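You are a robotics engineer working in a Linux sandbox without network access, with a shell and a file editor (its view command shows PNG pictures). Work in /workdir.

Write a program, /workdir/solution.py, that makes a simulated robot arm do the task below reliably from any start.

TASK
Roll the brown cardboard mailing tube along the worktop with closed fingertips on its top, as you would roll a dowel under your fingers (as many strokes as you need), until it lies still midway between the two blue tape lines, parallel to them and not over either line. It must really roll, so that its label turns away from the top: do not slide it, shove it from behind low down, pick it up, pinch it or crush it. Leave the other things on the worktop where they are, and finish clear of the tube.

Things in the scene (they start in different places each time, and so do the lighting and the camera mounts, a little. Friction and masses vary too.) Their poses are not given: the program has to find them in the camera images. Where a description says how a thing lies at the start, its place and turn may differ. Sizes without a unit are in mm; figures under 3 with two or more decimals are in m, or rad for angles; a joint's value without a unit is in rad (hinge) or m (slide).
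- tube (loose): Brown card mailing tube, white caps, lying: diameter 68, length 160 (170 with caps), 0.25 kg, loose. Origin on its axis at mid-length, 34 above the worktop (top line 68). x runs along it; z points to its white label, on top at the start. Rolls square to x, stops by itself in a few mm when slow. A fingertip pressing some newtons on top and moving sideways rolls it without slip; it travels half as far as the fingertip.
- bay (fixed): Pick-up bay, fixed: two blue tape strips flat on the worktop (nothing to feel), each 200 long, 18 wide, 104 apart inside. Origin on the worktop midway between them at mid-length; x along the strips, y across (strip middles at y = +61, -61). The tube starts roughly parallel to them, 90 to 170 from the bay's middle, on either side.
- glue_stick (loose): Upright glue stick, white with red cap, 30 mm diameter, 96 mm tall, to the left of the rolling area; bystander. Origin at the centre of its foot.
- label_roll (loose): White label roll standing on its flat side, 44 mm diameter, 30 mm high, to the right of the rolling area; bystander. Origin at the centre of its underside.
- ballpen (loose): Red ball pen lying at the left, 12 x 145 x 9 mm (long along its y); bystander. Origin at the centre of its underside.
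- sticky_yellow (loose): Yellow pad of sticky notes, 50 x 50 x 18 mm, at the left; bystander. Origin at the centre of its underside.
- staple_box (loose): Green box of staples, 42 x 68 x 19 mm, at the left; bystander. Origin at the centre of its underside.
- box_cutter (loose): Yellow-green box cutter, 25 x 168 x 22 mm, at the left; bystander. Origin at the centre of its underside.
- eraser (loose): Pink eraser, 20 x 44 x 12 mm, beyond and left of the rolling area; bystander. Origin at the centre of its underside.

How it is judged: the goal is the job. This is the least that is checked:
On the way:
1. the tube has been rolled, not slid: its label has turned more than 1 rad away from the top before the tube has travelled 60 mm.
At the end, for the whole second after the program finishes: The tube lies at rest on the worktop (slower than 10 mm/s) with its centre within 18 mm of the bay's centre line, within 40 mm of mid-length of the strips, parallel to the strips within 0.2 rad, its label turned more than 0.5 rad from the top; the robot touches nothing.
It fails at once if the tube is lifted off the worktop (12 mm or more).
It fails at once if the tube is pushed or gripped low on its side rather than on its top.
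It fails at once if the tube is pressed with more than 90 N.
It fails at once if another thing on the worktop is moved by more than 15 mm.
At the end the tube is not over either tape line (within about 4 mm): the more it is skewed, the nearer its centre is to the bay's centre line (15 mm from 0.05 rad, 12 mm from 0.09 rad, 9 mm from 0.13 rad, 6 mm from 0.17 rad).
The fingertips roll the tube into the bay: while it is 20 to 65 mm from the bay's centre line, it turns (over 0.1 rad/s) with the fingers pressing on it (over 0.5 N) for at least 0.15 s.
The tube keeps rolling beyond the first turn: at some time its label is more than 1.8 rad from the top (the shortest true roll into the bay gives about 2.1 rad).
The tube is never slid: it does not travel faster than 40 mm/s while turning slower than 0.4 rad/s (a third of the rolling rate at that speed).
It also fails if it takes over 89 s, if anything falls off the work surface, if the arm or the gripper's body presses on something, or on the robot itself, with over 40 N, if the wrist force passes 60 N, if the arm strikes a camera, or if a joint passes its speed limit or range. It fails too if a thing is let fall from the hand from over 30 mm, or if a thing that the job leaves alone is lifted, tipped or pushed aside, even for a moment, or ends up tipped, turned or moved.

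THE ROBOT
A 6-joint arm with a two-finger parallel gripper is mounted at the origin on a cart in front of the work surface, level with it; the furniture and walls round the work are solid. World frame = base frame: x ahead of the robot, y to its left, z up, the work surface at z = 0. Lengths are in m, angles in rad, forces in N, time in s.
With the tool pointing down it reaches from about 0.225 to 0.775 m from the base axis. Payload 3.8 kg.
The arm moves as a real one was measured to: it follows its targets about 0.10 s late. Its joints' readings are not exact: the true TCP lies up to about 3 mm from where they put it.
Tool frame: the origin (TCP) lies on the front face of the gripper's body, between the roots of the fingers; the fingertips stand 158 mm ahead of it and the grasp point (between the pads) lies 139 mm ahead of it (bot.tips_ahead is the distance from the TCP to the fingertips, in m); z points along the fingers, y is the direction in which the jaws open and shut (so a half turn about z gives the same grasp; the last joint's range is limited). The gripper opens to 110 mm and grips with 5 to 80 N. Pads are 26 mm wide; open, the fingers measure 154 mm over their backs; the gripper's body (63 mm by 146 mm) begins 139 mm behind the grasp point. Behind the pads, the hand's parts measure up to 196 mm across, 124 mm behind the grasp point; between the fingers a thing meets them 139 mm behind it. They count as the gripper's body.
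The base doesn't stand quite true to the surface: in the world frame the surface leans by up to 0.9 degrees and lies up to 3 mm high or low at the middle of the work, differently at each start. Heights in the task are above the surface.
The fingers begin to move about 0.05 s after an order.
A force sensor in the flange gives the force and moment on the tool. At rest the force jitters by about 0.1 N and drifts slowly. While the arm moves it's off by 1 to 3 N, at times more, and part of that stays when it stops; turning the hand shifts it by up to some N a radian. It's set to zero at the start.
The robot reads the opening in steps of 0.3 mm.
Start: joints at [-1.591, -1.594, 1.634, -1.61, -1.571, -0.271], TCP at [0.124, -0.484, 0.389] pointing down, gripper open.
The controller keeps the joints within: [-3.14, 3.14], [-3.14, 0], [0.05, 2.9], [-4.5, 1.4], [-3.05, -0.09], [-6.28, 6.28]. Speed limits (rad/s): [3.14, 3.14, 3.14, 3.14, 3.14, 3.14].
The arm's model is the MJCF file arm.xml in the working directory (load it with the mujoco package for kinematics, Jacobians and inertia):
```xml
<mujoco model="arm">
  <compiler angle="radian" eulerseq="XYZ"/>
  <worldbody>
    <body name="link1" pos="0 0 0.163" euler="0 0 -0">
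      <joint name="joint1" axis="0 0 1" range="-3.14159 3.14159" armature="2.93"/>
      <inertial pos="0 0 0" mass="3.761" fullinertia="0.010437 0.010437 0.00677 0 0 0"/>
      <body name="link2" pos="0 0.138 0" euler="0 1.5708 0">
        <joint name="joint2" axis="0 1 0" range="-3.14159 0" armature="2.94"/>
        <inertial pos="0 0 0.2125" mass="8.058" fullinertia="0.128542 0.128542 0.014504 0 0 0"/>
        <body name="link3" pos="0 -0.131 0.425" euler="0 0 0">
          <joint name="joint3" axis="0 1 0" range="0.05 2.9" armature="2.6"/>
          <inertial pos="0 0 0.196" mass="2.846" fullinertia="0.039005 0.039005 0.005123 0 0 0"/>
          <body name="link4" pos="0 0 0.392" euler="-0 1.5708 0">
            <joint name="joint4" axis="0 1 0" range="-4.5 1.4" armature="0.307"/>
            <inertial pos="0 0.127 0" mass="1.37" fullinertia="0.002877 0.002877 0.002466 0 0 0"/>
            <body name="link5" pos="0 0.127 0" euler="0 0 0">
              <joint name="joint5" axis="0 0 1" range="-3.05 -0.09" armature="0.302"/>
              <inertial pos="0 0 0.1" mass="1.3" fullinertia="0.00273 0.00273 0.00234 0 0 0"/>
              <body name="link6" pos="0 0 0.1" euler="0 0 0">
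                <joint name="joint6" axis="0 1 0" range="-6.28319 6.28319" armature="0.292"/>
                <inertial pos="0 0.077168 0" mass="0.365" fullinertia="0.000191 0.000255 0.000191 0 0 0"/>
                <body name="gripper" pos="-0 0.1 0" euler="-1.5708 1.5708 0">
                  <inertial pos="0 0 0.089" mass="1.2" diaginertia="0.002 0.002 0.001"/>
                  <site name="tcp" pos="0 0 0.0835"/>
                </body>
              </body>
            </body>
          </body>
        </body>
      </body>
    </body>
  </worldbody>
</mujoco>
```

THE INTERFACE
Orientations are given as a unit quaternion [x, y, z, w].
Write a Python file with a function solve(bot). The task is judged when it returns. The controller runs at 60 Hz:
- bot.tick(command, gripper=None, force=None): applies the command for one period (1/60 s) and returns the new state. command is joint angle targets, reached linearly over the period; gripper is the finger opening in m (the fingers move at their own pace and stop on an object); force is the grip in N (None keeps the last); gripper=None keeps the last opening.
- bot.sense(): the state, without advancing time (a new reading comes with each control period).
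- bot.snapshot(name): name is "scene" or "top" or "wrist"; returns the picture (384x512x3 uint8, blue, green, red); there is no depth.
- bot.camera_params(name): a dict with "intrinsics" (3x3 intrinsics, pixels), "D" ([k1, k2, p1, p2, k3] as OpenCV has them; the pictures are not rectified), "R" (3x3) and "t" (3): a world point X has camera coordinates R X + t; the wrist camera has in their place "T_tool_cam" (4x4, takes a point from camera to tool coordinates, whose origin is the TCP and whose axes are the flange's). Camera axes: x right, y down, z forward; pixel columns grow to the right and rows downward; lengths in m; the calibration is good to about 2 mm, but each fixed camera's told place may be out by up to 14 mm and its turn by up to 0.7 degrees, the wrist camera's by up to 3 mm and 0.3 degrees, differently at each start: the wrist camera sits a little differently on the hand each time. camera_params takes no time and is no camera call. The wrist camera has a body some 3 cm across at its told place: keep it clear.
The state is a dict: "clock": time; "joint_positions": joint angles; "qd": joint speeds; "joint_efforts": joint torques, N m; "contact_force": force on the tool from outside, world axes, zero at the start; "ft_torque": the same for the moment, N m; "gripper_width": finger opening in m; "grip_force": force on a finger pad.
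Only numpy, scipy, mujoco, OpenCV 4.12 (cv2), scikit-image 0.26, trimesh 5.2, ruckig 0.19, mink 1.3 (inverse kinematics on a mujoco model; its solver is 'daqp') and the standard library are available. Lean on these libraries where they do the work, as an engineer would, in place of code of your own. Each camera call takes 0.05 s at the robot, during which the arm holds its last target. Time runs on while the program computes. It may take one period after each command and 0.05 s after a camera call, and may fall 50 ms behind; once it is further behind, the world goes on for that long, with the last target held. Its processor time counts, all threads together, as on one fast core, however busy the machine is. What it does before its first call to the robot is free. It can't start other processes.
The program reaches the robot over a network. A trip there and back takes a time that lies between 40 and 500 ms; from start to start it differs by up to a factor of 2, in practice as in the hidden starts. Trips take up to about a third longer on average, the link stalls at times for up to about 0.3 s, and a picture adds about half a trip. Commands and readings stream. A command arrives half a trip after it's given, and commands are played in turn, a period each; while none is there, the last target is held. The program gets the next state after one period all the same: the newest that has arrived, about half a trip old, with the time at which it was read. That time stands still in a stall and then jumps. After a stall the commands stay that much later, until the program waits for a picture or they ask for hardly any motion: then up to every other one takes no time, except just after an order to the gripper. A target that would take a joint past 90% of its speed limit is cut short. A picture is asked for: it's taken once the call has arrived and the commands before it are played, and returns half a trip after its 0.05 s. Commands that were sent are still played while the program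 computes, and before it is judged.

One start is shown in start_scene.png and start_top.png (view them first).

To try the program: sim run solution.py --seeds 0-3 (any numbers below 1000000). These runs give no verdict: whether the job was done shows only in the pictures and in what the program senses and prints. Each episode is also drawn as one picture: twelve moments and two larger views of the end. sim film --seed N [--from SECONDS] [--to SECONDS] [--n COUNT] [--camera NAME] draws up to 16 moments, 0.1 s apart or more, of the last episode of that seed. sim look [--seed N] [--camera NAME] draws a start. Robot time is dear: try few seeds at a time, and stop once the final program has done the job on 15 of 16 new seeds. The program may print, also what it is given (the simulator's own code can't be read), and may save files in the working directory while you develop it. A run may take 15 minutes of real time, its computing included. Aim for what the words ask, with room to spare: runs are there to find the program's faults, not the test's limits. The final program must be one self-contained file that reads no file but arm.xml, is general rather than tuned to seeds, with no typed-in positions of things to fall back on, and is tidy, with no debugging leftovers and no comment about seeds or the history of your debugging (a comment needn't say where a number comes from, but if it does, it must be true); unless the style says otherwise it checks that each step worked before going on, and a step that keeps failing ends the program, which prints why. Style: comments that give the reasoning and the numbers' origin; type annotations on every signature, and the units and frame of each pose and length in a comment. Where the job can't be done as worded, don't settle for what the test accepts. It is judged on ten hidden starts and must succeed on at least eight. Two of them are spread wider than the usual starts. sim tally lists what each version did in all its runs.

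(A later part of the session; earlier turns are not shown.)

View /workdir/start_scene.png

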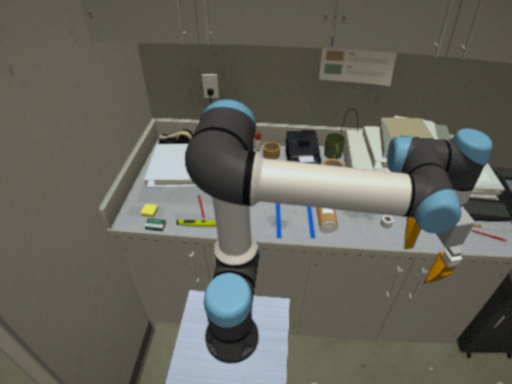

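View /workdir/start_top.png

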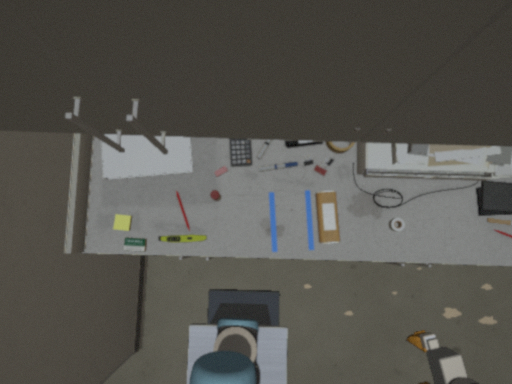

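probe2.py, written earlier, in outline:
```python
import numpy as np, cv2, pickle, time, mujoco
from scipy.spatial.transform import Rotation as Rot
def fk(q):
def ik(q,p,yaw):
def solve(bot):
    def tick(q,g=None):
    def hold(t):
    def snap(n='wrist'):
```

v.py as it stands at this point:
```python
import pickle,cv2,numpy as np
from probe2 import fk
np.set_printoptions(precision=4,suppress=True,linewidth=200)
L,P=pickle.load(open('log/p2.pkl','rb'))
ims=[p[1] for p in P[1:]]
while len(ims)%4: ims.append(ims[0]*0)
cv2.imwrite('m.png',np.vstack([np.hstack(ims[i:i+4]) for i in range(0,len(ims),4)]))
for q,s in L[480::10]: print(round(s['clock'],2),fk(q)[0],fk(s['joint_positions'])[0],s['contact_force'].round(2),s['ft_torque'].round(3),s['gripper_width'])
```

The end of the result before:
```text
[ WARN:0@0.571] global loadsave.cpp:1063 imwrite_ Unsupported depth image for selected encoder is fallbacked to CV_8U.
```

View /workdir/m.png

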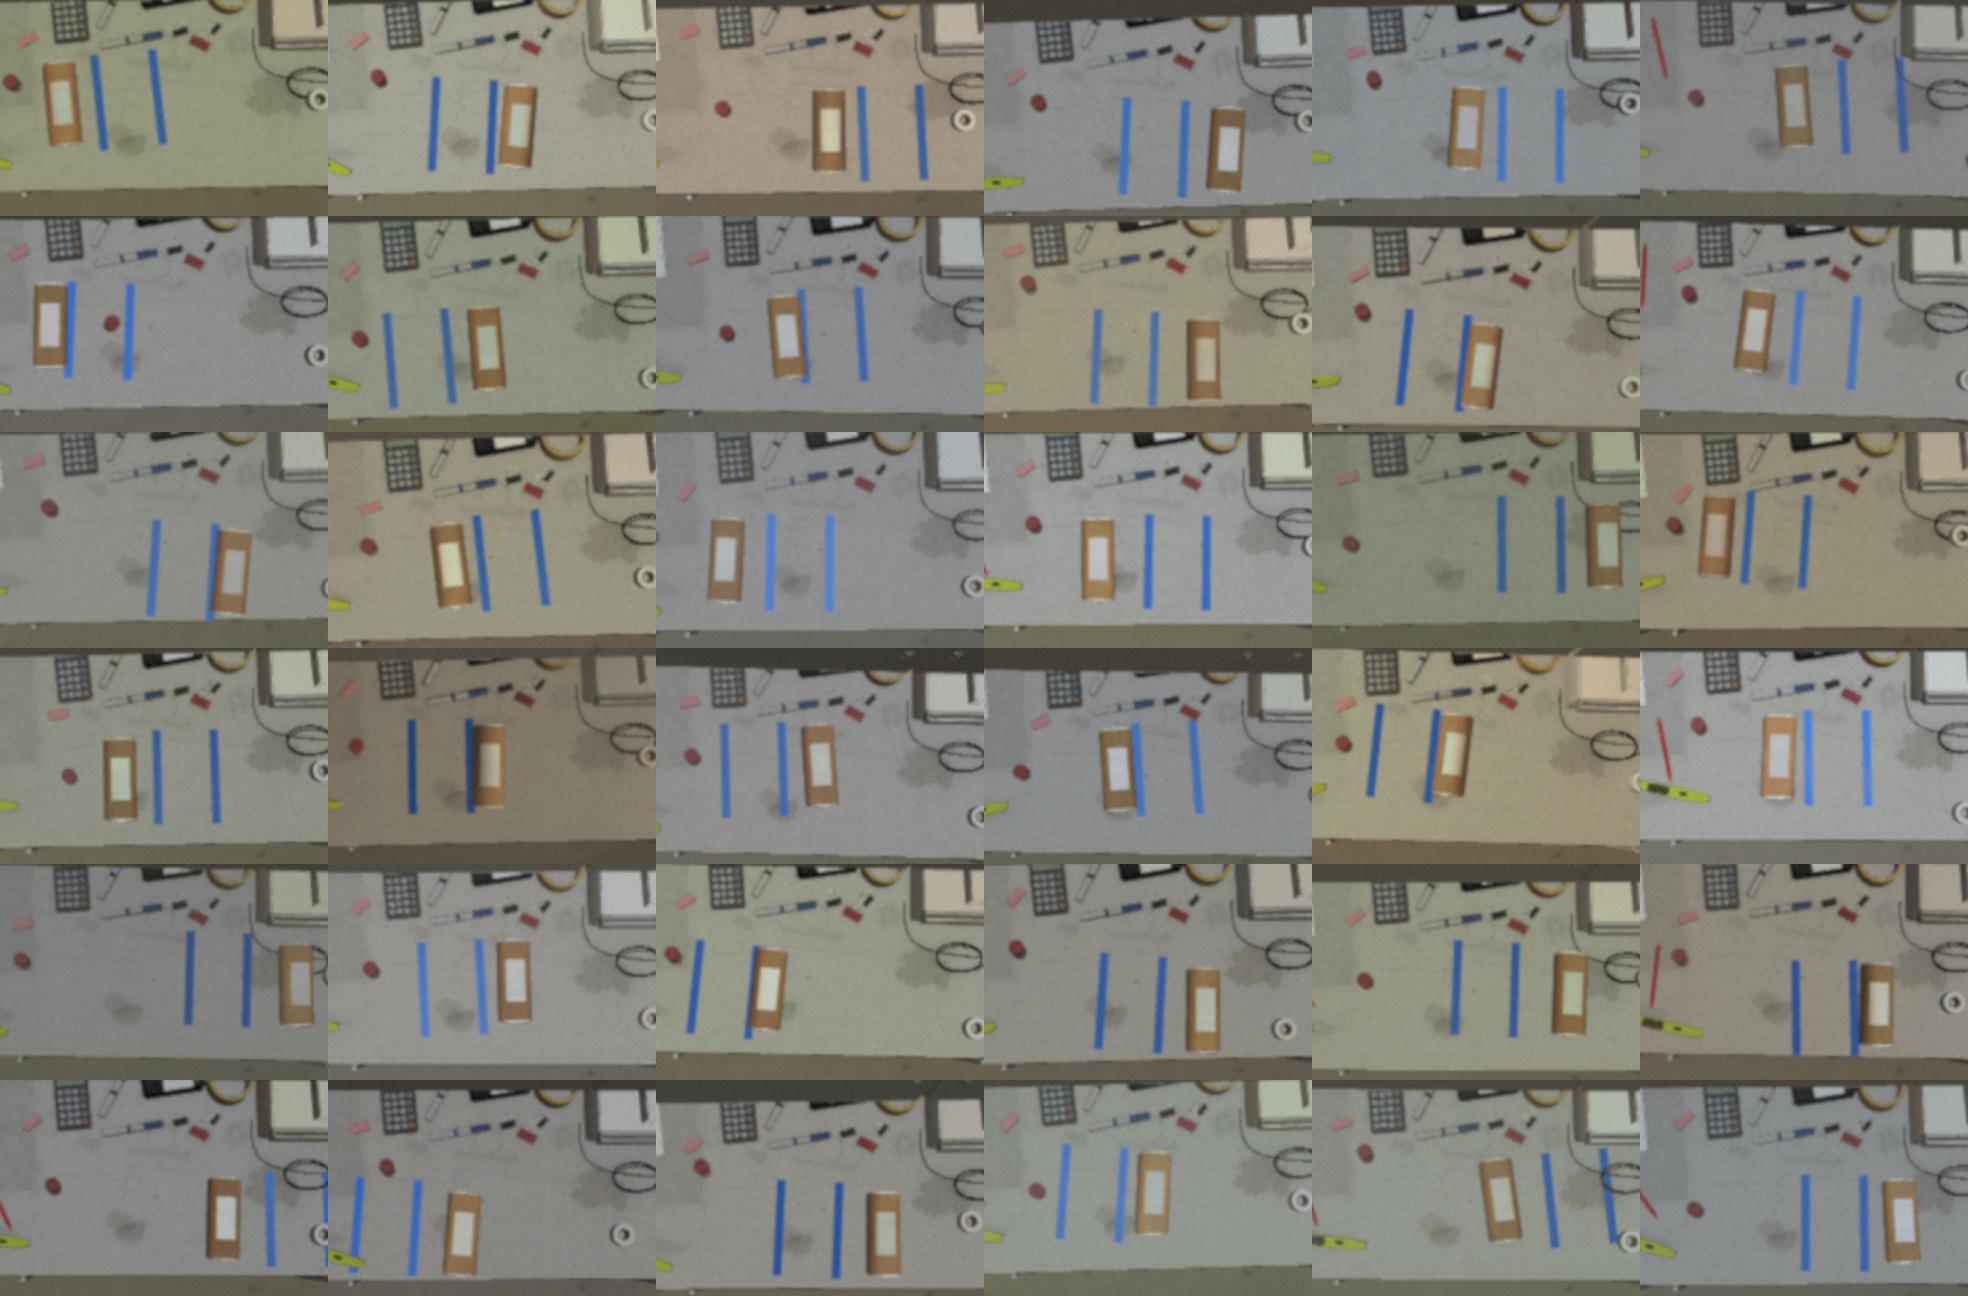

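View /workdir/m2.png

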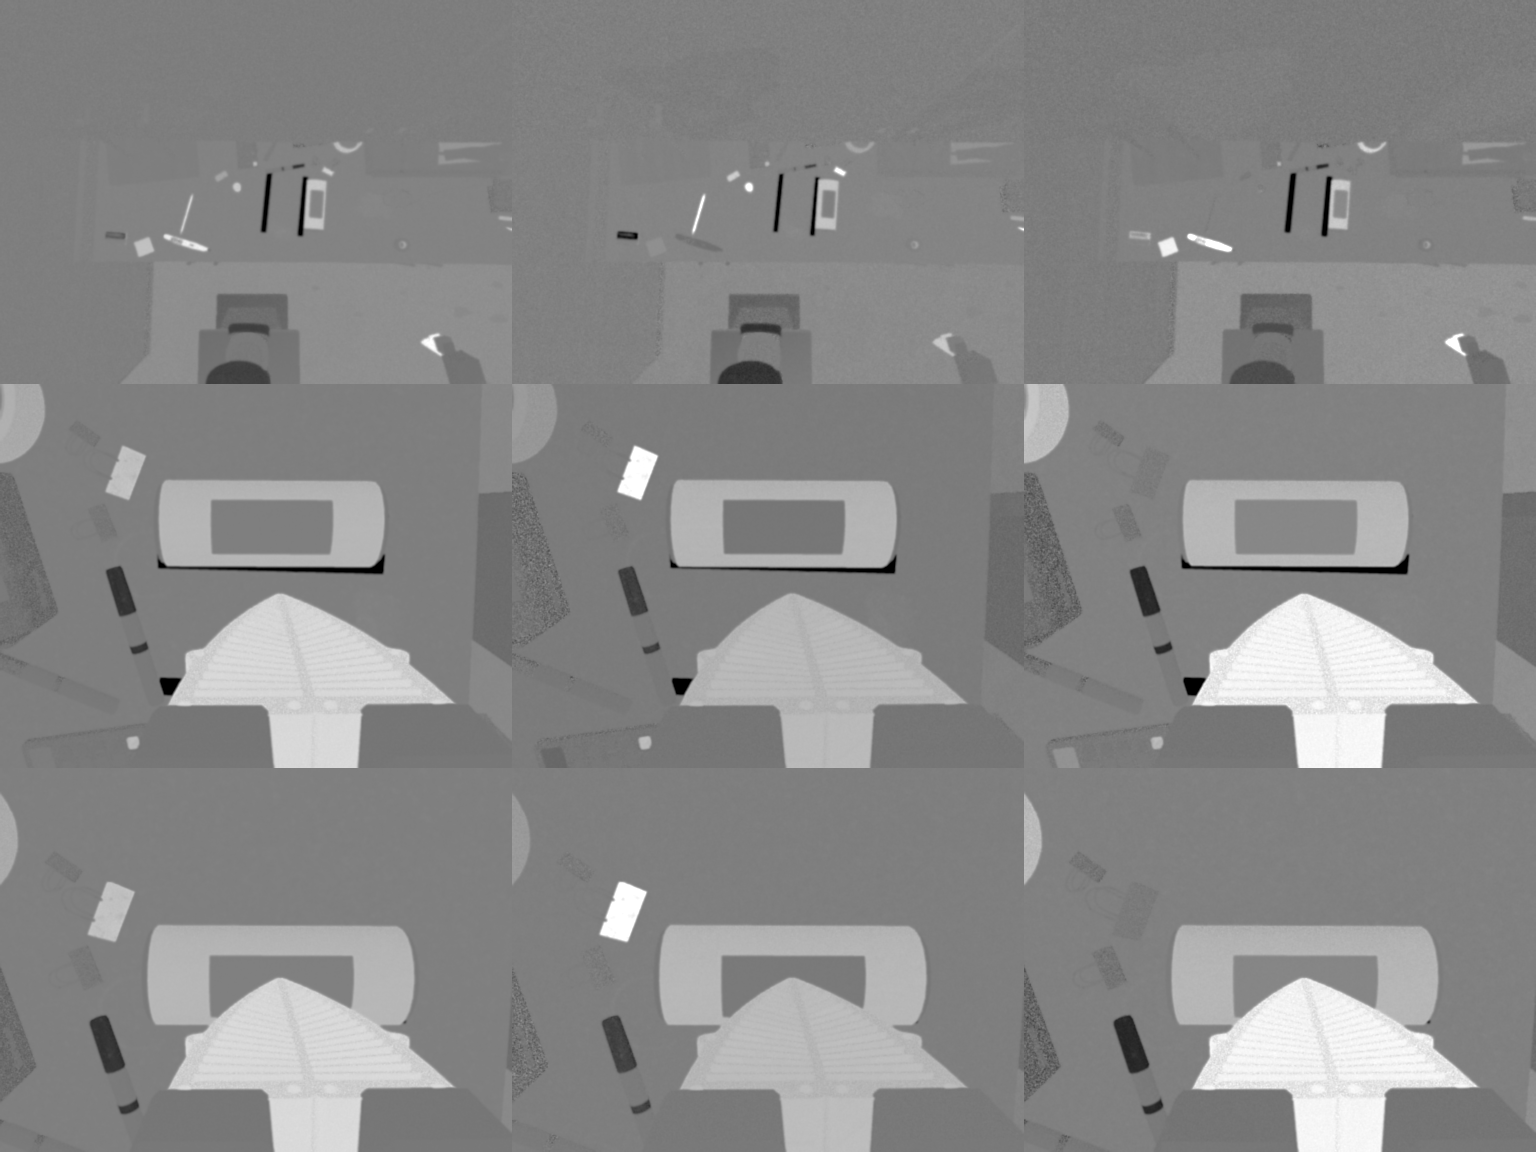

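```bash
cd /workdir; cat > solution.py <<'E'
"""Roll the mailing tube into the taped bay with short strokes of the closed fingertips.

The top camera finds bay and tube roughly and checks that the way between them is free;
the wrist camera measures them exactly. Each stroke lands on top of the tube, checks the
pressing force, moves square to the tube's axis, lifts off and measures the tube again.

Units are m, rad, N and s. Frames: "world" is the robot's base frame; "tool" is at the
TCP, z along the fingers; a thing's own frame has x along it, y across it and z up.
"""
from __future__ import annotations

import math
from dataclasses import dataclass
from typing import Any, Callable, Iterator

import cv2
import mink
import mujoco
import numpy as np
import ruckig
from scipy.ndimage import gaussian_filter1d, map_coordinates
from scipy.optimize import least_squares

# Sizes from the task description, m.
TUBE_RADIUS = 0.034
CARD_HALF_LENGTH = 0.080
TUBE_HALF_LENGTH = 0.085
STRIP_HALF_LENGTH = 0.100
STRIP_INNER = 0.052             # from the bay's centre line
STRIP_OUTER = 0.070
GLUE_HEIGHT = 0.096
GLUE_RADIUS = 0.015
# The label spans about 45 mm each way in the pictures; beyond this the card is bare, m.
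LABEL_CLEAR = 0.050
# Half the outline of the closed fingers as the wrist camera sees it, tool frame, m.
FINGER_OUTLINE = np.array([[-0.013, 0.003, 0.158], [-0.013, 0.017, 0.125],
                           [-0.013, 0.040, 0.072], [-0.013, 0.040, 0.050],
                           [-0.013, 0.080, 0.050], [-0.013, 0.080, 0.010]])

PERIOD = 1 / 60                 # s
# World height of the fingertips for viewing, m: 45 mm over the glue stick, and low enough
# for the wrist to pass under the wall cabinet (its underside triangulates to z = 0.59).
SURVEY_HEIGHT = 0.141
HOVER = 0.010                   # fingertips over the tube between strokes, m
# Surface height (3 mm), its lean (3 mm at 0.2 m) and the joint readings (3 mm) add up, m.
HEIGHT_DOUBT = 0.009
# The tube's top runs back along the 26 mm wide fingertip by as much as the tube travels.
# 28 mm goes only 1 mm past each corner, so a stroke can be level and stays on top, m.
MAX_ROLL = 0.028
STROKE_SPEED = 0.040            # m/s; the tube goes at half this and cannot coast far
FEEL_SPEED = 0.005              # m/s; a reading 1 s late then adds 5 mm, or 17 N
PRESS = 7.0                     # N; well over the force sensor's 1 to 3 N of error
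STIFFNESS = 3300.0              # N/m; measured, vertical force per commanded depth
ARM_STIFFNESS = 10000.0         # N/m; measured, the part of the give that the joints show
FORCE_LIMIT = 35.0              # N; the wrist may take 60
CENTRED = 0.003                 # m; the tube has 18 mm of room on each side
LAST_STROKE_TIME = 76.0         # s; leaves time for that stroke and a last look within 89


class StepFailed(Exception):
    """A step did not work; the message says why."""


@dataclass(frozen=True)
class Pose:
    """Where a thing lies on the worktop."""
    xy: np.ndarray              # its origin, world, m
    yaw: float                  # its x axis from world x, rad

    @property
    def axes(self) -> np.ndarray:
        """Rotation from the thing's x, y to the world's."""
        c, s = math.cos(self.yaw), math.sin(self.yaw)
        return np.array([[c, -s], [s, c]])

    def to_world(self, points: np.ndarray) -> np.ndarray:
        """Points (..., 3) from the thing's frame to the world, m; z is kept."""
        return np.concatenate([points[..., :2] @ self.axes.T + self.xy, points[..., 2:]], -1)

    def to_local(self, xy: np.ndarray) -> np.ndarray:
        """World x, y to the thing's frame, m."""
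        return (xy - self.xy) @ self.axes

    def shifted(self, across: float) -> Pose:
        """This pose moved along its own y axis by `across`, m."""
        return Pose(self.xy + across * self.axes[:, 1], self.yaw)


# ---------------------------------------------------------------- perception

class View:
    """One picture, its camera's pose and the colour maps drawn from it."""

    def __init__(self, image: np.ndarray, params: dict[str, Any], world_cam: np.ndarray) -> None:
        """`world_cam` (4x4) takes points from the camera's frame to the world, m."""
        self.intrinsics = np.asarray(params["intrinsics"], float)
        self.distortion = np.asarray(params["D"], float)
        self.rotation, self.eye = world_cam[:3, :3], world_cam[:3, 3]
        # Log ratios of colours ignore shading. Most of the picture is grey, so taking off
        # the median removes the tint of the light. The 4 grey levels tame noise in the dark.
        log = np.log(cv2.GaussianBlur(image.astype(np.float32), (0, 0), 0.7) + 4)
        self.log = log - np.median(log[::4, ::4], axis=(0, 1))
        # Red over blue measures about +0.8 on the card and below -1 on the tape.
        warmth = self.log[..., 2] - self.log[..., 0]
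        self.brown = np.clip((warmth - 0.1) / 0.45, 0, 1)
        self.blue = np.clip((-warmth - 0.1) / 0.7, 0, 1)
        self.visible = np.ones(warmth.shape, np.float32)

    def project(self, points: np.ndarray) -> np.ndarray:
        """World points (..., 3), m, to pixels (..., 2)."""
        in_camera = (points.reshape(-1, 3) - self.eye) @ self.rotation
        pixels, _ = cv2.projectPoints(in_camera, np.zeros(3), np.zeros(3),
                                      self.intrinsics, self.distortion)
        return pixels.reshape(*points.shape[:-1], 2)

    def on_plane(self, pixels: np.ndarray, height: float) -> np.ndarray:
        """World x, y (n, 2), m, where the pixels' rays meet the plane z = `height`."""
        flat = cv2.undistortPoints(pixels.reshape(-1, 1, 2).astype(float),
                                   self.intrinsics, self.distortion)[:, 0]
        rays = np.c_[flat, np.ones(len(flat))] @ self.rotation.T
        return self.eye[:2] + rays[:, :2] * (height - self.eye[2]) / rays[:, 2:]

    def sample(self, layers: list[np.ndarray], points: np.ndarray) -> list[np.ndarray]:
        """Each layer's values at world points (..., 3), m; 0 outside the picture."""
        pixels = self.project(points)
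        return [map_coordinates(layer, [pixels[..., 1], pixels[..., 0]], order=1)
                for layer in layers]

    def hide_fingers(self, world_tool: np.ndarray) -> None:
        """Mask the orange fingers, which would pass for card. `world_tool` is 4x4, m."""
        outline = np.vstack([FINGER_OUTLINE, FINGER_OUTLINE[::-1] * [1, -1, 1]])
        pixels = self.project(outline @ world_tool[:3, :3].T + world_tool[:3, 3])
        polygon = [np.round(pixels).astype(np.int32)]
        cv2.fillPoly(self.visible, polygon, 0)
        # 11 pixels of margin cover the camera's 3 mm and 0.3 degrees of mounting error.
        cv2.polylines(self.visible, polygon, True, 0, 22)
        self.brown *= self.visible


@dataclass(frozen=True)
class Shape:
    """What the cameras look for. Lengths are in the thing's frame, m."""
    name: str
    colour: str                 # which of a View's colour maps shows it
    height: float               # of its origin over the worktop
    # Points x, y -> masks of where the colour should be, and where it should not.
    pattern: Callable[[np.ndarray, np.ndarray], tuple[np.ndarray, np.ndarray]]
    # The camera's place relative to the origin -> edge points and their outward normals.
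    edges: Callable[[np.ndarray], tuple[np.ndarray, np.ndarray]]


def bay_pattern(x: np.ndarray, y: np.ndarray) -> tuple[np.ndarray, np.ndarray]:
    """The strips and a 12 mm border round them; x, y in the bay's frame, m."""
    beyond = np.maximum(abs(x) - STRIP_HALF_LENGTH,
                        np.maximum(abs(y) - STRIP_OUTER, STRIP_INNER - abs(y)))
    return beyond < 0, (beyond >= 0) & (beyond < 0.012)


def bay_edges(_eye: np.ndarray) -> tuple[np.ndarray, np.ndarray]:
    """The strips' inner edges and ends, bay frame, m. The tube may hide an outer edge."""
    rows = []
    for side in (-1, 1):
        rows += [[x, side * STRIP_INNER, 0, 0, -side, 0] for x in np.linspace(-0.09, 0.09, 19)]
        rows += [[end * STRIP_HALF_LENGTH, side * y, 0, end, 0, 0]
                 for end in (-1, 1) for y in (0.057, 0.061, 0.065)]
    table = np.array(rows)
    return table[:, :3], table[:, 3:]


def tube_pattern(x: np.ndarray, y: np.ndarray) -> tuple[np.ndarray, np.ndarray]:
    """The bare card at both ends and a 16 mm border; x, y in the tube's frame, m."""
    beyond = np.maximum(abs(x) - CARD_HALF_LENGTH, abs(y) - TUBE_RADIUS)
    return (beyond < 0) & (abs(x) > LABEL_CLEAR), (beyond >= 0) & (beyond < 0.016)


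def tube_edges(eye: np.ndarray) -> tuple[np.ndarray, np.ndarray]:
    """The card's outline, clear of the label, seen from `eye`; tube frame, m."""
    facing = math.atan2(eye[1], eye[2])
    grazing = math.acos(TUBE_RADIUS / math.hypot(eye[1], eye[2]))
    rows = []
    for end in (-1, 1):
        for angle in (facing - grazing, facing + grazing):
            y, z = math.sin(angle), math.cos(angle)
            rows += [[end * x, TUBE_RADIUS * y, TUBE_RADIUS * z, 0, y, z]
                     for x in np.linspace(LABEL_CLEAR + 0.002, CARD_HALF_LENGTH - 0.005, 9)]
        rows += [[end * CARD_HALF_LENGTH, TUBE_RADIUS * math.sin(angle),
                  TUBE_RADIUS * math.cos(angle), end, 0, 0]
                 for angle in facing + np.linspace(-0.7, 0.7, 6)]
    table = np.array(rows)
    return table[:, :3], table[:, 3:]


BAY = Shape("bay", "blue", 0.0, bay_pattern, bay_edges)
TUBE = Shape("tube", "brown", TUBE_RADIUS, tube_pattern, tube_edges)


def search(view: View, shape: Shape, guess: Pose, span: tuple[float, float, float],
           surface: float) -> Pose:
    """Match the shape's pattern on the picture, laid flat at the shape's height.

    `span` is how far to look each way from `guess`: along (m), across (m), turned (rad).
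    `surface` is the worktop's world height, m.
    """
    cell, half = 0.004, 34      # m; 34 cells hold either pattern at any turn
    nx, ny = (math.ceil(reach / cell) for reach in span[:2])
    x, y = np.mgrid[-nx - half:nx + half + 1, -ny - half:ny + half + 1] * cell
    grid = guess.to_world(np.dstack([x, y, np.full_like(x, surface + shape.height)]))
    flat, = view.sample([getattr(view, shape.colour)], grid)
    x, y = np.mgrid[-half:half + 1, -half:half + 1] * cell
    best_score, best = -1.0, guess
    for turn in np.linspace(-span[2], span[2], 2 * math.ceil(span[2] / 0.04) + 1):
        c, s = math.cos(turn), math.sin(turn)
        inside, border = shape.pattern(c * x + s * y, c * y - s * x)
        weights = (inside / inside.sum() - border / border.sum()).astype(np.float32)
        _, score, _, (j, i) = cv2.minMaxLoc(cv2.matchTemplate(flat, weights, cv2.TM_CCORR))
        if score > best_score:
            offset = cell * np.array([i - nx, j - ny])
            best_score, best = score, Pose(guess.xy + guess.axes @ offset, guess.yaw + turn)
    # The score is the mean colour inside less that of the border: 1 at best, 0 by chance.
    if best_score < 0.35:
        raise StepFailed(f"cannot see the {shape.name} (match {best_score:.2f})")
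    return best


def refine(view: View, shape: Shape, pose: Pose, surface: float) -> Pose:
    """Fit the shape's edges to those in the picture; `surface` is a world height, m."""
    origin = np.array([0, 0, surface + shape.height])
    steps = np.linspace(-0.008, 0.008, 65)          # along each edge's normal, m
    for _ in range(3):
        points, normals = shape.edges(np.r_[pose.to_local(view.eye[:2]), view.eye[2]] - origin)
        probes = pose.to_world(origin + points[:, None] + steps[:, None] * normals[:, None])
        colour, visible = view.sample([getattr(view, shape.colour), view.visible], probes)
        fall = np.maximum(-gaussian_filter1d(colour, 2, axis=1, order=1, mode="nearest"), 0)
        # An edge is where the colour falls away, by at least 0.3 and in plain sight.
        found = (fall.sum(1) > 0.3) & (visible.min(1) > 0.99)
        if found.mean() < 0.4:
            raise StepFailed(f"too little of the {shape.name}'s outline is visible")
        sharp = fall[found] ** 2
        offsets = sharp @ steps / sharp.sum(1)
        p, n = points[found], normals[found]
        slopes = np.c_[n[:, 0], n[:, 1], p[:, 0] * n[:, 1] - p[:, 1] * n[:, 0]]
        fit = least_squares(lambda move: slopes @ move - offsets, np.zeros(3),
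                            loss="soft_l1", f_scale=0.002)
        pose = Pose(pose.xy + pose.axes @ fit.x[:2], pose.yaw + fit.x[2])
    if np.median(abs(fit.fun)) > 0.004:
        raise StepFailed(f"the outline seen does not fit the {shape.name}")
    return pose


def locate(view: View, shape: Shape, guess: Pose, surface: float,
           span: tuple[float, float, float] = (0.04, 0.05, 0.08)) -> Pose:
    """The shape's world pose. The default span covers the top camera's 31 mm of error."""
    return refine(view, shape, search(view, shape, guess, span, surface), surface)


def distance_to_go(tube: Pose, bay: Pose) -> float:
    """Travel along the tube's y axis, m, that puts its centre on the bay's centre line."""
    return float(-bay.to_local(tube.xy)[1] / math.cos(tube.yaw - bay.yaw))


def free_travel(view: View, tube: Pose, direction: float) -> float:
    """How far the tube can roll, m, towards `direction` (+1 or -1 along its y axis)
    before it meets a bystander, as the top camera sees it."""
    blue, green, red = np.moveaxis(view.log, -1, 0)
    brightness = view.log.mean(-1)
    worktop = cv2.medianBlur(cv2.convertScaleAbs(brightness, alpha=64, beta=128), 41)
    white = brightness - (worktop - 128.0) / 64 > 0.2
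    yellow_or_green = (green - blue > 0.4) & (green - red > -0.15)
    spots = []                  # world x, y of points on bystanders, m
    # The label roll, the box cutter and the pads are low: 20 mm is near enough for all.
    low = cv2.morphologyEx((white | yellow_or_green).astype(np.uint8), cv2.MORPH_OPEN,
                           np.ones((2, 2), np.uint8))
    if low.any():
        spots.append(view.on_plane(np.argwhere(low)[:, ::-1], 0.02))
    # The glue stick shows as its red cap, some 70 pixels, high enough to need its own plane.
    caps = ((red - green > 0.35) & (green - blue < 0.2)).astype(np.uint8)
    _, _, stats, centres = cv2.connectedComponentsWithStats(caps)
    centres = centres[1:][stats[1:, cv2.CC_STAT_AREA] > 30]
    if len(centres):
        spots.append(view.on_plane(centres, GLUE_HEIGHT)
                     - direction * GLUE_RADIUS * tube.axes[:, 1])
    along, across = tube.to_local(np.vstack([np.empty((0, 2)), *spots])).T
    gaps = direction * across - TUBE_RADIUS
    # Within 8 mm (two pixels and blur) of the tube, a spot is the tube's own rim.
    in_the_way = (abs(along) < TUBE_HALF_LENGTH) & (gaps > 0.008)
    return float(gaps[in_the_way].min(initial=np.inf))


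# ---------------------------------------------------------------- motion

def profile(length: float, speed: float, acceleration: float) -> Iterator[float]:
    """Fractions of a jerk-limited move, one per period. `length` is in m or rad."""
    if length < 1e-6:
        return
    request, path = ruckig.InputParameter(1), ruckig.Trajectory(1)
    request.current_position, request.target_position = [0.0], [length]
    request.max_velocity, request.max_acceleration = [speed], [acceleration]
    request.max_jerk = [12 * acceleration]
    ruckig.Ruckig(1).calculate(request, path)
    for tick in range(1, math.ceil(path.duration / PERIOD) + 1):
        yield path.at_time(min(tick * PERIOD, path.duration))[0][0] / length


class Arm:
    """Moves the downward-pointing fingertips and reads the robot's sensors.

    A hand Pose gives the fingertips' world x, y; the jaws lie along its x axis and the
    wrist camera sits on its +y side. Heights are the fingertips' world z, m.
    """

    def __init__(self, bot: Any) -> None:
        model = mujoco.MjModel.from_xml_path("arm.xml")
        self.kinematics = mink.Configuration(model)
        self.limits = [mink.ConfigurationLimit(model)]
        self.task = mink.FrameTask("tcp", "site", position_cost=1.0, orientation_cost=0.3,
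                                   lm_damping=0.1)
        self.bot = bot
        self.state = bot.sense()
        self.joints = np.array(self.state["joint_positions"])       # last target, rad
        self.hand = Pose(self.tool_pose(self.joints)[:2, 3], 0.0)   # last target, world
        self.height = self.tool_pose(self.joints)[2, 3] - bot.tips_ahead
        self.force_zero = np.zeros(3)                               # world axes, N
        self.retreating = False

    def tool_pose(self, joints: np.ndarray) -> np.ndarray:
        """The tool frame in the world (4x4, m) at these joint angles, rad."""
        self.kinematics.update(joints)
        return self.kinematics.get_transform_frame_to_world("tcp", "site").as_matrix()

    def joints_for(self, hand: Pose, height: float) -> np.ndarray:
        """Joint angles, rad, for this hand pose and height, near the last target."""
        goal = np.diag([1.0, 1.0, -1.0, 1.0])
        goal[:2, :2] = np.c_[-hand.axes[:, 1], -hand.axes[:, 0]]
        goal[:3, 3] = [*hand.xy, height + self.bot.tips_ahead]
        self.task.set_target(mink.SE3.from_matrix(goal))
        self.kinematics.update(self.joints)
        for _ in range(200):
            if np.linalg.norm(self.task.compute_error(self.kinematics)) < 1e-5:
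                return self.kinematics.q.copy()
            step = mink.solve_ik(self.kinematics, [self.task], 1.0, "daqp", limits=self.limits)
            # Steps of at most 0.2 rad keep the elbow and wrist in their present posture.
            self.kinematics.integrate_inplace(step, 0.2 / max(0.2, abs(step).max()))
        raise StepFailed(f"cannot reach {np.round(hand.xy, 3)}")

    def force(self) -> np.ndarray:
        """The latest force on the tool, world axes, N."""
        return self.state["contact_force"] - self.force_zero

    def tick(self, joints: np.ndarray) -> None:
        """Send one period's joint targets, rad. The fingers are always kept shut."""
        first = self.state["clock"] == 0
        self.joints = joints
        self.state = self.bot.tick(joints, gripper=0.0 if first else None)
        if np.linalg.norm(self.force()) > FORCE_LIMIT and not self.retreating:
            raise StepFailed("unexpectedly high force on the hand")

    def swing(self, hand: Pose, height: float) -> None:
        """A long move, straight in joint space, at under half the joints' speed limit."""
        start, change = self.joints, self.joints_for(hand, height) - self.joints
        for part in profile(abs(change).max(), 1.2, 2.0):
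            self.tick(start + part * change)
        self.hand, self.height = hand, height

    def move(self, hand: Pose, height: float, speed: float = 0.15, acceleration: float = 0.5,
             until: Callable[[], bool] = lambda: False) -> None:
        """Move in a straight line (m/s, m/s^2); stop early once `until` holds."""
        start, start_height = self.hand, self.height
        shift, turn, rise = hand.xy - start.xy, hand.yaw - start.yaw, height - start_height
        # A turn counts as the way covered by the hand's edge, 0.1 m from its axis.
        for part in profile(math.hypot(*shift, rise, 0.1 * turn), speed, acceleration):
            self.hand = Pose(start.xy + part * shift, start.yaw + part * turn)
            self.height = start_height + part * rise
            self.tick(self.joints_for(self.hand, self.height))
            if until():
                return

    def hold(self, duration: float) -> None:
        """Keep the last target for `duration`, s."""
        for _ in range(round(duration / PERIOD)):
            self.tick(self.joints)

    def settle(self) -> np.ndarray:
        """Wait until the readings show the arm at rest on its target; return the mean
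        force there (world axes, N). The link's delay varies, so no fixed wait would do."""
        target = self.tool_pose(self.joints)[:3, 3]
        forces, since = [], None
        for _ in range(round(3.0 / PERIOD)):
            self.tick(self.joints)
            error = self.tool_pose(self.state["joint_positions"])[:3, 3] - target
            give = max(self.force()[2], 0.0) / ARM_STIFFNESS
            # Allow the joints' give under load, half of which is itself uncertain.
            if np.linalg.norm(error - [0, 0, give]) > 0.0005 + give / 2:
                forces, since = [], None
                continue
            since = self.state["clock"] if since is None else since
            forces.append(self.force())
            if self.state["clock"] - since >= 0.15:
                return np.mean(forces[len(forces) // 2:], axis=0)
        raise StepFailed("the arm does not reach its target")

    def top_view(self) -> View:
        """A picture from the fixed camera over the worktop."""
        params = self.bot.camera_params("top")
        cam_world = np.eye(4)
        cam_world[:3, :3], cam_world[:3, 3] = params["R"], params["t"]
        return View(self.bot.snapshot("top"), params, np.linalg.inv(cam_world))

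    def wrist_view(self) -> View:
        """A wrist picture with the hand in free air, where the force is also zeroed."""
        # The picture waits for the commands before it, and the arm is 0.1 s behind those.
        self.hold(0.25)
        image = self.bot.snapshot("wrist")
        self.force_zero = self.force_zero + self.settle()
        params = self.bot.camera_params("wrist")
        world_tool = self.tool_pose(self.state["joint_positions"])
        view = View(image, params, world_tool @ params["T_tool_cam"])
        view.hide_fingers(world_tool)
        return view


# ---------------------------------------------------------------- the job

class Roller:
    """Plans and checks the strokes. All poses are in the world frame."""

    def __init__(self, arm: Arm) -> None:
        self.arm = arm
        self.surface = 0.0      # the worktop's world height under the tube, m
        self.felt = False       # whether that height has been measured by touch
        self.bay, self.tube = self.retry(self.find_from_above)
        # The closed fingers hide what lies behind them, so the camera leads the way.
        self.hand_turn = 0.0 if distance_to_go(self.tube, self.bay) > 0 else math.pi

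    @staticmethod
    def retry(step: Callable[[], Any]) -> Any:
        """The result of `step`, which gets three tries."""
        for _ in range(2):
            try:
                return step()
            except StepFailed as reason:
                print(f"Trying again: {reason}.")
        return step()

    def find_from_above(self) -> tuple[Pose, Pose]:
        """Rough poses of the bay and the tube, provided that the way between is free."""
        view = self.arm.top_view()
        # Look over all that the arm can reach in front of it (0.225 to 0.775 m).
        bay = locate(view, BAY, Pose(np.array([0.5, 0.0]), 0.0), 0.0, (0.275, 0.6, 0.6))
        tube = locate(view, TUBE, bay, 0.0, (0.08, 0.26, 0.3))
        distance = distance_to_go(tube, bay)
        room = free_travel(view, tube, math.copysign(1, distance))
        if room < abs(distance):
            raise StepFailed(f"another thing stands in the tube's way after {1e3 * room:.0f} "
                             f"of {1e3 * abs(distance):.0f} mm, and it must not be moved")
        return bay, tube

    def hand_over(self, pose: Pose) -> Pose:
        """The hand pose with the fingertips over `pose` and their width across it."""
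        return Pose(pose.xy, pose.yaw + self.hand_turn)

    def survey_pose(self) -> Pose:
        """The hand pose that puts the wrist camera straight over the bay."""
        camera_lead = -self.arm.bot.camera_params("wrist")["T_tool_cam"][0][3]     # m
        return self.hand_over(self.bay).shifted(-camera_lead)

    def tube_top(self) -> float:
        """World height of the tube's top line, m."""
        return self.surface + 2 * TUBE_RADIUS

    def next_roll(self) -> float:
        """Travel along the tube's y axis, m, for the next of as few equal strokes as do."""
        distance = distance_to_go(self.tube, self.bay)
        return distance / max(1, math.ceil(abs(distance) / MAX_ROLL))

    def landing(self) -> Pose:
        """The hand pose at which the next stroke starts. The fingertips gain on the tube
        by as much as it rolls, so they start half of that behind its top line."""
        return self.hand_over(self.tube.shifted(-self.next_roll() / 2))

    def measure_tube(self) -> None:
        """Update the tube's pose from a wrist picture."""
        self.tube = self.retry(
            lambda: locate(self.arm.wrist_view(), TUBE, self.tube, self.surface))

    def measure_both(self) -> None:
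        """Update both poses from one wrist picture, so that the camera's errors cancel."""
        view = self.arm.wrist_view()
        self.bay = locate(view, BAY, self.bay, self.surface)
        self.tube = locate(view, TUBE, self.tube, self.surface)

    def survey_bay(self) -> None:
        """Go over the bay and measure it; the tube's rough pose gets the same correction."""
        self.arm.swing(self.survey_pose(), SURVEY_HEIGHT)
        self.arm.settle()
        if self.arm.state["gripper_width"] > 0.003:
            raise StepFailed("the fingers did not close")
        bay = self.retry(lambda: locate(self.arm.wrist_view(), BAY, self.bay, self.surface))
        self.tube = Pose(bay.xy + bay.axes @ self.bay.to_local(self.tube.xy),
                         self.tube.yaw + bay.yaw - self.bay.yaw)
        self.bay = bay

    def approach(self) -> None:
        """Come down from the survey height to hover over the tube, and measure it."""
        self.arm.move(self.landing(), SURVEY_HEIGHT)
        self.arm.move(self.landing(), self.tube_top() + HOVER + (0 if self.felt else HEIGHT_DOUBT))
        self.measure_tube()

    def press(self) -> None:
        """Lower the fingertips on to the tube until they press with about PRESS."""
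        arm, depth = self.arm, PRESS / STIFFNESS
        if self.felt:
            arm.move(arm.hand, self.tube_top() - depth, 0.03, 0.2)
        else:
            arm.move(arm.hand, self.tube_top() + HEIGHT_DOUBT)
            arm.move(arm.hand, self.tube_top() - HEIGHT_DOUBT - depth, FEEL_SPEED,
                     until=lambda: arm.force()[2] > PRESS / 2)
        for _ in range(4):
            force = arm.settle()[2]
            arm.move(arm.hand, arm.height + (force - PRESS) / STIFFNESS, 0.02, 0.2)
            # Within this band the touch is certain and the last correction is small.
            if PRESS / 2 < force < 2 * PRESS:
                self.surface, self.felt = arm.height + depth - 2 * TUBE_RADIUS, True
                return
        raise StepFailed("cannot feel the tube under the fingertips")

    def stroke(self) -> bool:
        """Roll the tube by one stroke and measure it; True if it went as planned."""
        arm, before, roll = self.arm, self.tube, self.next_roll()
        arm.move(self.landing(), arm.height)
        self.press()
        # Rolling without slip, the tube travels half as far as the fingertips.
        arm.move(self.hand_over(before.shifted(1.5 * roll)), arm.height, STROKE_SPEED, 0.12)
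        arm.hold(0.15)          # the tube must be at rest before it is let go
        arm.move(arm.hand, self.tube_top() + HOVER, 0.05, 0.3)
        self.tube = before.shifted(roll)
        arm.move(self.landing(), arm.height)
        self.measure_tube()
        rolled = before.to_local(self.tube.xy)[1]
        print(f"Stroke: rolled {1e3 * rolled:+.1f} of {1e3 * roll:+.1f} mm, "
              f"{1e3 * distance_to_go(self.tube, self.bay):+.1f} mm to go.")
        return abs(rolled - roll) < 0.002 + abs(roll) / 2

    def roll_to_centre(self) -> None:
        """Stroke until the tube is on the bay's centre line."""
        misses = 0
        while abs(distance_to_go(self.tube, self.bay)) > CENTRED:
            if self.arm.state["clock"] > LAST_STROKE_TIME:
                raise StepFailed("out of time")
            misses = 0 if self.stroke() else misses + 1
            if misses == 3:
                raise StepFailed("the tube does not follow the fingertips")

    def inspect(self) -> bool:
        """Withdraw over the bay; True if two pictures show the tube still and centred."""
        self.arm.move(self.arm.hand, SURVEY_HEIGHT)
        self.arm.move(self.survey_pose(), SURVEY_HEIGHT)
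        self.retry(self.measure_both)
        first = self.tube
        self.retry(self.measure_both)
        still = np.linalg.norm(self.tube.xy - first.xy) < 0.001
        # 1 mm more than the strokes aim for: the two viewpoints differ by about that.
        return still and abs(distance_to_go(self.tube, self.bay)) < CENTRED + 0.001

    def run(self) -> None:
        """Do the job and print the result."""
        self.survey_bay()
        for _ in range(3):
            self.approach()
            self.roll_to_centre()
            if self.inspect():
                break
        else:
            raise StepFailed("the tube does not stay on the bay's centre line")
        along, across = self.bay.to_local(self.tube.xy)
        skew = self.tube.yaw - self.bay.yaw
        room = STRIP_INNER - TUBE_RADIUS - abs(across) - TUBE_HALF_LENGTH * abs(math.sin(skew))
        result = (f"{1e3 * across:+.1f} mm from the centre line, {1e3 * along:+.1f} mm from "
                  f"mid-length, skewed {skew:+.3f} rad, {1e3 * room:.1f} mm clear of the tape")
        # Rolling cannot change the skew or the place along the strips; the task allows 40 mm.
        if room < 0 or abs(along) > 0.040:
            raise StepFailed(f"the tube lies {result}")
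        print(f"Done: the tube lies {result}.")


def solve(bot: Any) -> None:
    """Roll the tube into the bay, or lift the hand clear and print why that failed."""
    arm = Arm(bot)
    try:
        Roller(arm).run()
    except StepFailed as reason:
        print(f"Stopped: {reason}.")
        if arm.height < SURVEY_HEIGHT:
            arm.retreating = True
            arm.move(arm.hand, SURVEY_HEIGHT)
            arm.hold(0.3)
E
cat > off.py <<'E'
import pickle,cv2,numpy as np,sys,time
from solution import *
from probe2 import fk
L,P=pickle.load(open('log/p2.pkl','rb'))
p=P[0][3];T=np.eye(4);T[:3,:3]=p['R'];T[:3,3]=p['t'];T=np.linalg.inv(T)
for s in range(int(sys.argv[1]),int(sys.argv[2])):
    im=P[0][1] if s==0 else cv2.imread(f'pics/look_{s}.png');t=time.process_time()
    v=View(im,p,T)
    try:
        bay=locate(v,BAY,Pose(np.array([.5,0]),0),0,(.275,.6,.6));tube=locate(v,TUBE,bay,0,(.08,.26,.3));d=distance_to_go(tube,bay);r=free_travel(v,tube,np.sign(d))
        print(s,bay.xy.round(3),round(bay.yaw,3),(1e3*bay.to_local(tube.xy)).round(),'skew %.3f spare %.0f t %.2f'%(tube.yaw-bay.yaw,1e3*(r-abs(d)),time.process_time()-t),'BLOCK' if r<abs(d) else '')
    except StepFailed as e: print(s,e)
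    if s==0:
      for n,im,st,pp in P:
        if n!='wrist':continue
        W=np.eye(4);W[:3,3],W[:3,:3]=fk(st['joint_positions']);t=time.process_time();v=View(im,pp,W@pp['T_tool_cam']);v.hide_fingers(W)
        try:print(locate(v,TUBE,tube,0.002),time.process_time()-t)
        except StepFailed as e:print(e)
      cv2.imwrite('m.png',(im*(.4+.6*v.visible[...,None])).astype(np.uint8))
E
python off.py 0 37
```

View /workdir/m.png

```text
0 [ 0.565 -0.114] -0.104 [  5. -99.] skew 0.019 spare 108 t 0.13 
Pose(xy=array([ 0.55568207, -0.2101737 ]), yaw=np.float64(-0.07405796239198281)) 0.018554908000000037
Pose(xy=array([ 0.55566812, -0.21017759]), yaw=np.float64(-0.07411461822887239)) 0.01760989200000007
Pose(xy=array([ 0.55576478, -0.20943963]), yaw=np.float64(-0.07951127623564261)) 0.0184428459999999
Pose(xy=array([ 0.55538428, -0.20922676]), yaw=np.float64(-0.07473436528234903)) 0.018304392999999974
Pose(xy=array([ 0.555171  , -0.20927995]), yaw=np.float64(-0.07466232244750919)) 0.018490604999999993
Pose(xy=array([ 0.55599164, -0.19926687]), yaw=np.float64(-0.0756446821683604)) 0.01909322400000013
Pose(xy=array([ 0.55615571, -0.19924435]), yaw=np.float64(-0.07693673277416657)) 0.018587193999999974
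Pose(xy=array([ 0.55648158, -0.19950945]), yaw=np.float64(-0.07966927955616608)) 0.017534724000000113
1 [ 0.59  -0.082] 0.104 [  1. 136.] skew -0.008 spare 691 t 0.11 
2 the outline seen does not fit the tube
3 [ 0.519 -0.306] 0.025 [  5. 134.] skew -0.034 spare 488 t 0.11 
4 the outline seen does not fit the tube
5 [ 0.515 -0.27 ] -0.028 [ 14. 135.] skew -0.059 spare 503 t 0.11 
6 the outline seen does not fit the tube
7 the outline seen does not fit the tube
8 the outline seen does not fit the tube
9 the outline seen does not fit the tube
10 the outline seen does not fit the tube
11 [ 0.497 -0.069] -0.107 [ -4. -97.] skew -0.034 spare 104 t 0.08 
12 the outline seen does not fit the tube
13 [ 0.509 -0.196] -0.081 [  0. -97.] skew 0.004 spare 325 t 0.09 
14 [ 0.529 -0.196] 0.097 [ -1. 127.] skew 0.022 spare 601 t 0.08 
15 cannot see the tube (match 0.31)
16 the outline seen does not fit the tube
17 [ 0.563 -0.272] -0.015 [  -5. -142.] skew 0.006 spare 395 t 0.08 
18 [ 0.573 -0.099] -0.079 [ -7. 124.] skew 0.004 spare 691 t 0.08 
19 the outline seen does not fit the tube
20 [ 0.551 -0.05 ] 0.01 [  -5. -101.] skew 0.020 spare 117 t 0.08 
21 [ 0.543 -0.019] 0.024 [   7. -138.] skew -0.009 spare 186 t 0.09 
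22 [ 0.546 -0.197] 0.052 [  5. 102.] skew 0.042 spare 279 t 0.09 
23 [ 0.578 -0.006] -0.109 [   2. -104.] skew 0.015 spare 68 t 0.09 
24 [ 0.568 -0.227] -0.005 [ -3. 125.] skew -0.045 spare 585 t 0.09 
25 the outline seen does not fit the tube
26 the outline seen does not fit the tube
27 the outline seen does not fit the tube
28 [ 0.507 -0.12 ] -0.072 [  -7. -145.] skew 0.045 spare -135 t 0.09 BLOCK
29 [ 0.537 -0.176] -0.049 [  -6. -168.] skew -0.014 spare 196 t 0.09 
30 [ 0.497 -0.2  ] -0.002 [  10. -107.] skew -0.032 spare 216 t 0.09 
31 the outline seen does not fit the tube
32 [0.492 0.065] -0.071 [  -6. -158.] skew -0.013 spare 2 t 0.09 
33 [ 0.486 -0.132] -0.055 [  -4. -153.] skew 0.009 spare 244 t 0.10 
34 cannot see the tube (match 0.29)
35 the outline seen does not fit the tube
36 cannot see the tube (match 0.28)
```

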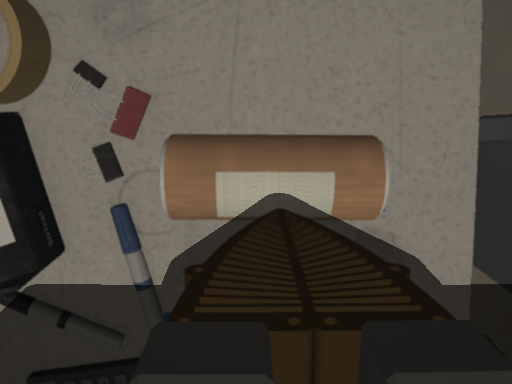

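```bash
cd /workdir; python - <<'E'
import cv2,numpy as np,pickle
np.set_printoptions(precision=2,suppress=True)
from solution import *
L,P=pickle.load(open('log/p2.pkl','rb'))
p=P[0][3]
out=[]
for s in range(1,37):
    im=cv2.imread(f'pics/look_{s}.png');v=View(im,p,np.eye(4));l=v.log
    w=np.median(l[170:250,150:420].reshape(-1,3),0);b=l.mean(-1);br=np.median(l[b>np.percentile(b,80)],0)
    l=l-w;c=l[165:255,200:400];W=c[...,2]-c[...,0];m=W>.25
    print(s,'table warmth %.2f bright %.2f'%(w[2]-w[0],br[2]-br[0]),'tube',np.sort(W.ravel())[-350].round(2),'tape',np.sort(W.ravel())[250].round(2))
E
```

```text
1 table warmth -0.09 bright -0.09 tube 0.49 tape -1.0
2 table warmth -0.07 bright -0.07 tube 0.49 tape -0.94
3 table warmth 0.03 bright 0.03 tube 0.39 tape -0.9
4 table warmth -0.19 bright -0.19 tube 0.53 tape -0.88
5 table warmth -0.26 bright -0.26 tube 0.54 tape -0.8
6 table warmth -0.13 bright -0.12 tube 0.43 tape -0.72
7 table warmth -0.15 bright -0.15 tube 0.49 tape -0.95
8 table warmth -0.17 bright -0.17 tube 0.53 tape -0.79
9 table warmth -0.17 bright -0.16 tube 0.5 tape -0.65
10 table warmth -0.08 bright -0.08 tube 0.41 tape -0.79
11 table warmth -0.03 bright -0.03 tube 0.47 tape -0.93
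12 table warmth -0.13 bright -0.13 tube 0.5 tape -0.8
13 table warmth -0.11 bright -0.11 tube 0.43 tape -0.71
14 table warmth -0.05 bright -0.05 tube 0.44 tape -0.98
15 table warmth -0.17 bright -0.17 tube 0.41 tape -0.77
16 table warmth -0.17 bright -0.17 tube 0.56 tape -0.91
17 table warmth -0.15 bright -0.15 tube 0.41 tape -0.78
18 table warmth 0.00 bright 0.00 tube 0.44 tape -0.95
19 table warmth -0.11 bright -0.11 tube 0.42 tape -0.82
20 table warmth -0.02 bright -0.02 tube 0.35 tape -1.0
21 table warmth -0.15 bright -0.15 tube 0.42 tape -0.77
22 table warmth -0.23 bright -0.23 tube 0.5 tape -0.82
23 table warmth -0.01 bright -0.02 tube 0.39 tape -1.01
24 table warmth -0.14 bright -0.14 tube 0.55 tape -0.83
25 table warmth -0.16 bright -0.16 tube 0.45 tape -0.72
26 table warmth -0.12 bright -0.11 tube 0.46 tape -0.78
27 table warmth -0.11 bright -0.11 tube 0.48 tape -0.67
28 table warmth -0.06 bright -0.05 tube 0.52 tape -0.94
29 table warmth -0.10 bright -0.09 tube 0.5 tape -0.91
30 table warmth -0.11 bright -0.12 tube 0.46 tape -1.02
31 table warmth -0.19 bright -0.19 tube 0.54 tape -0.71
32 table warmth -0.09 bright -0.09 tube 0.53 tape -0.96
33 table warmth -0.14 bright -0.14 tube 0.5 tape -1.01
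34 table warmth -0.18 bright -0.18 tube 0.4 tape -0.74
35 table warmth -0.12 bright -0.12 tube 0.43 tape -0.78
36 table warmth -0.24 bright -0.24 tube 0.48 tape -0.84
```

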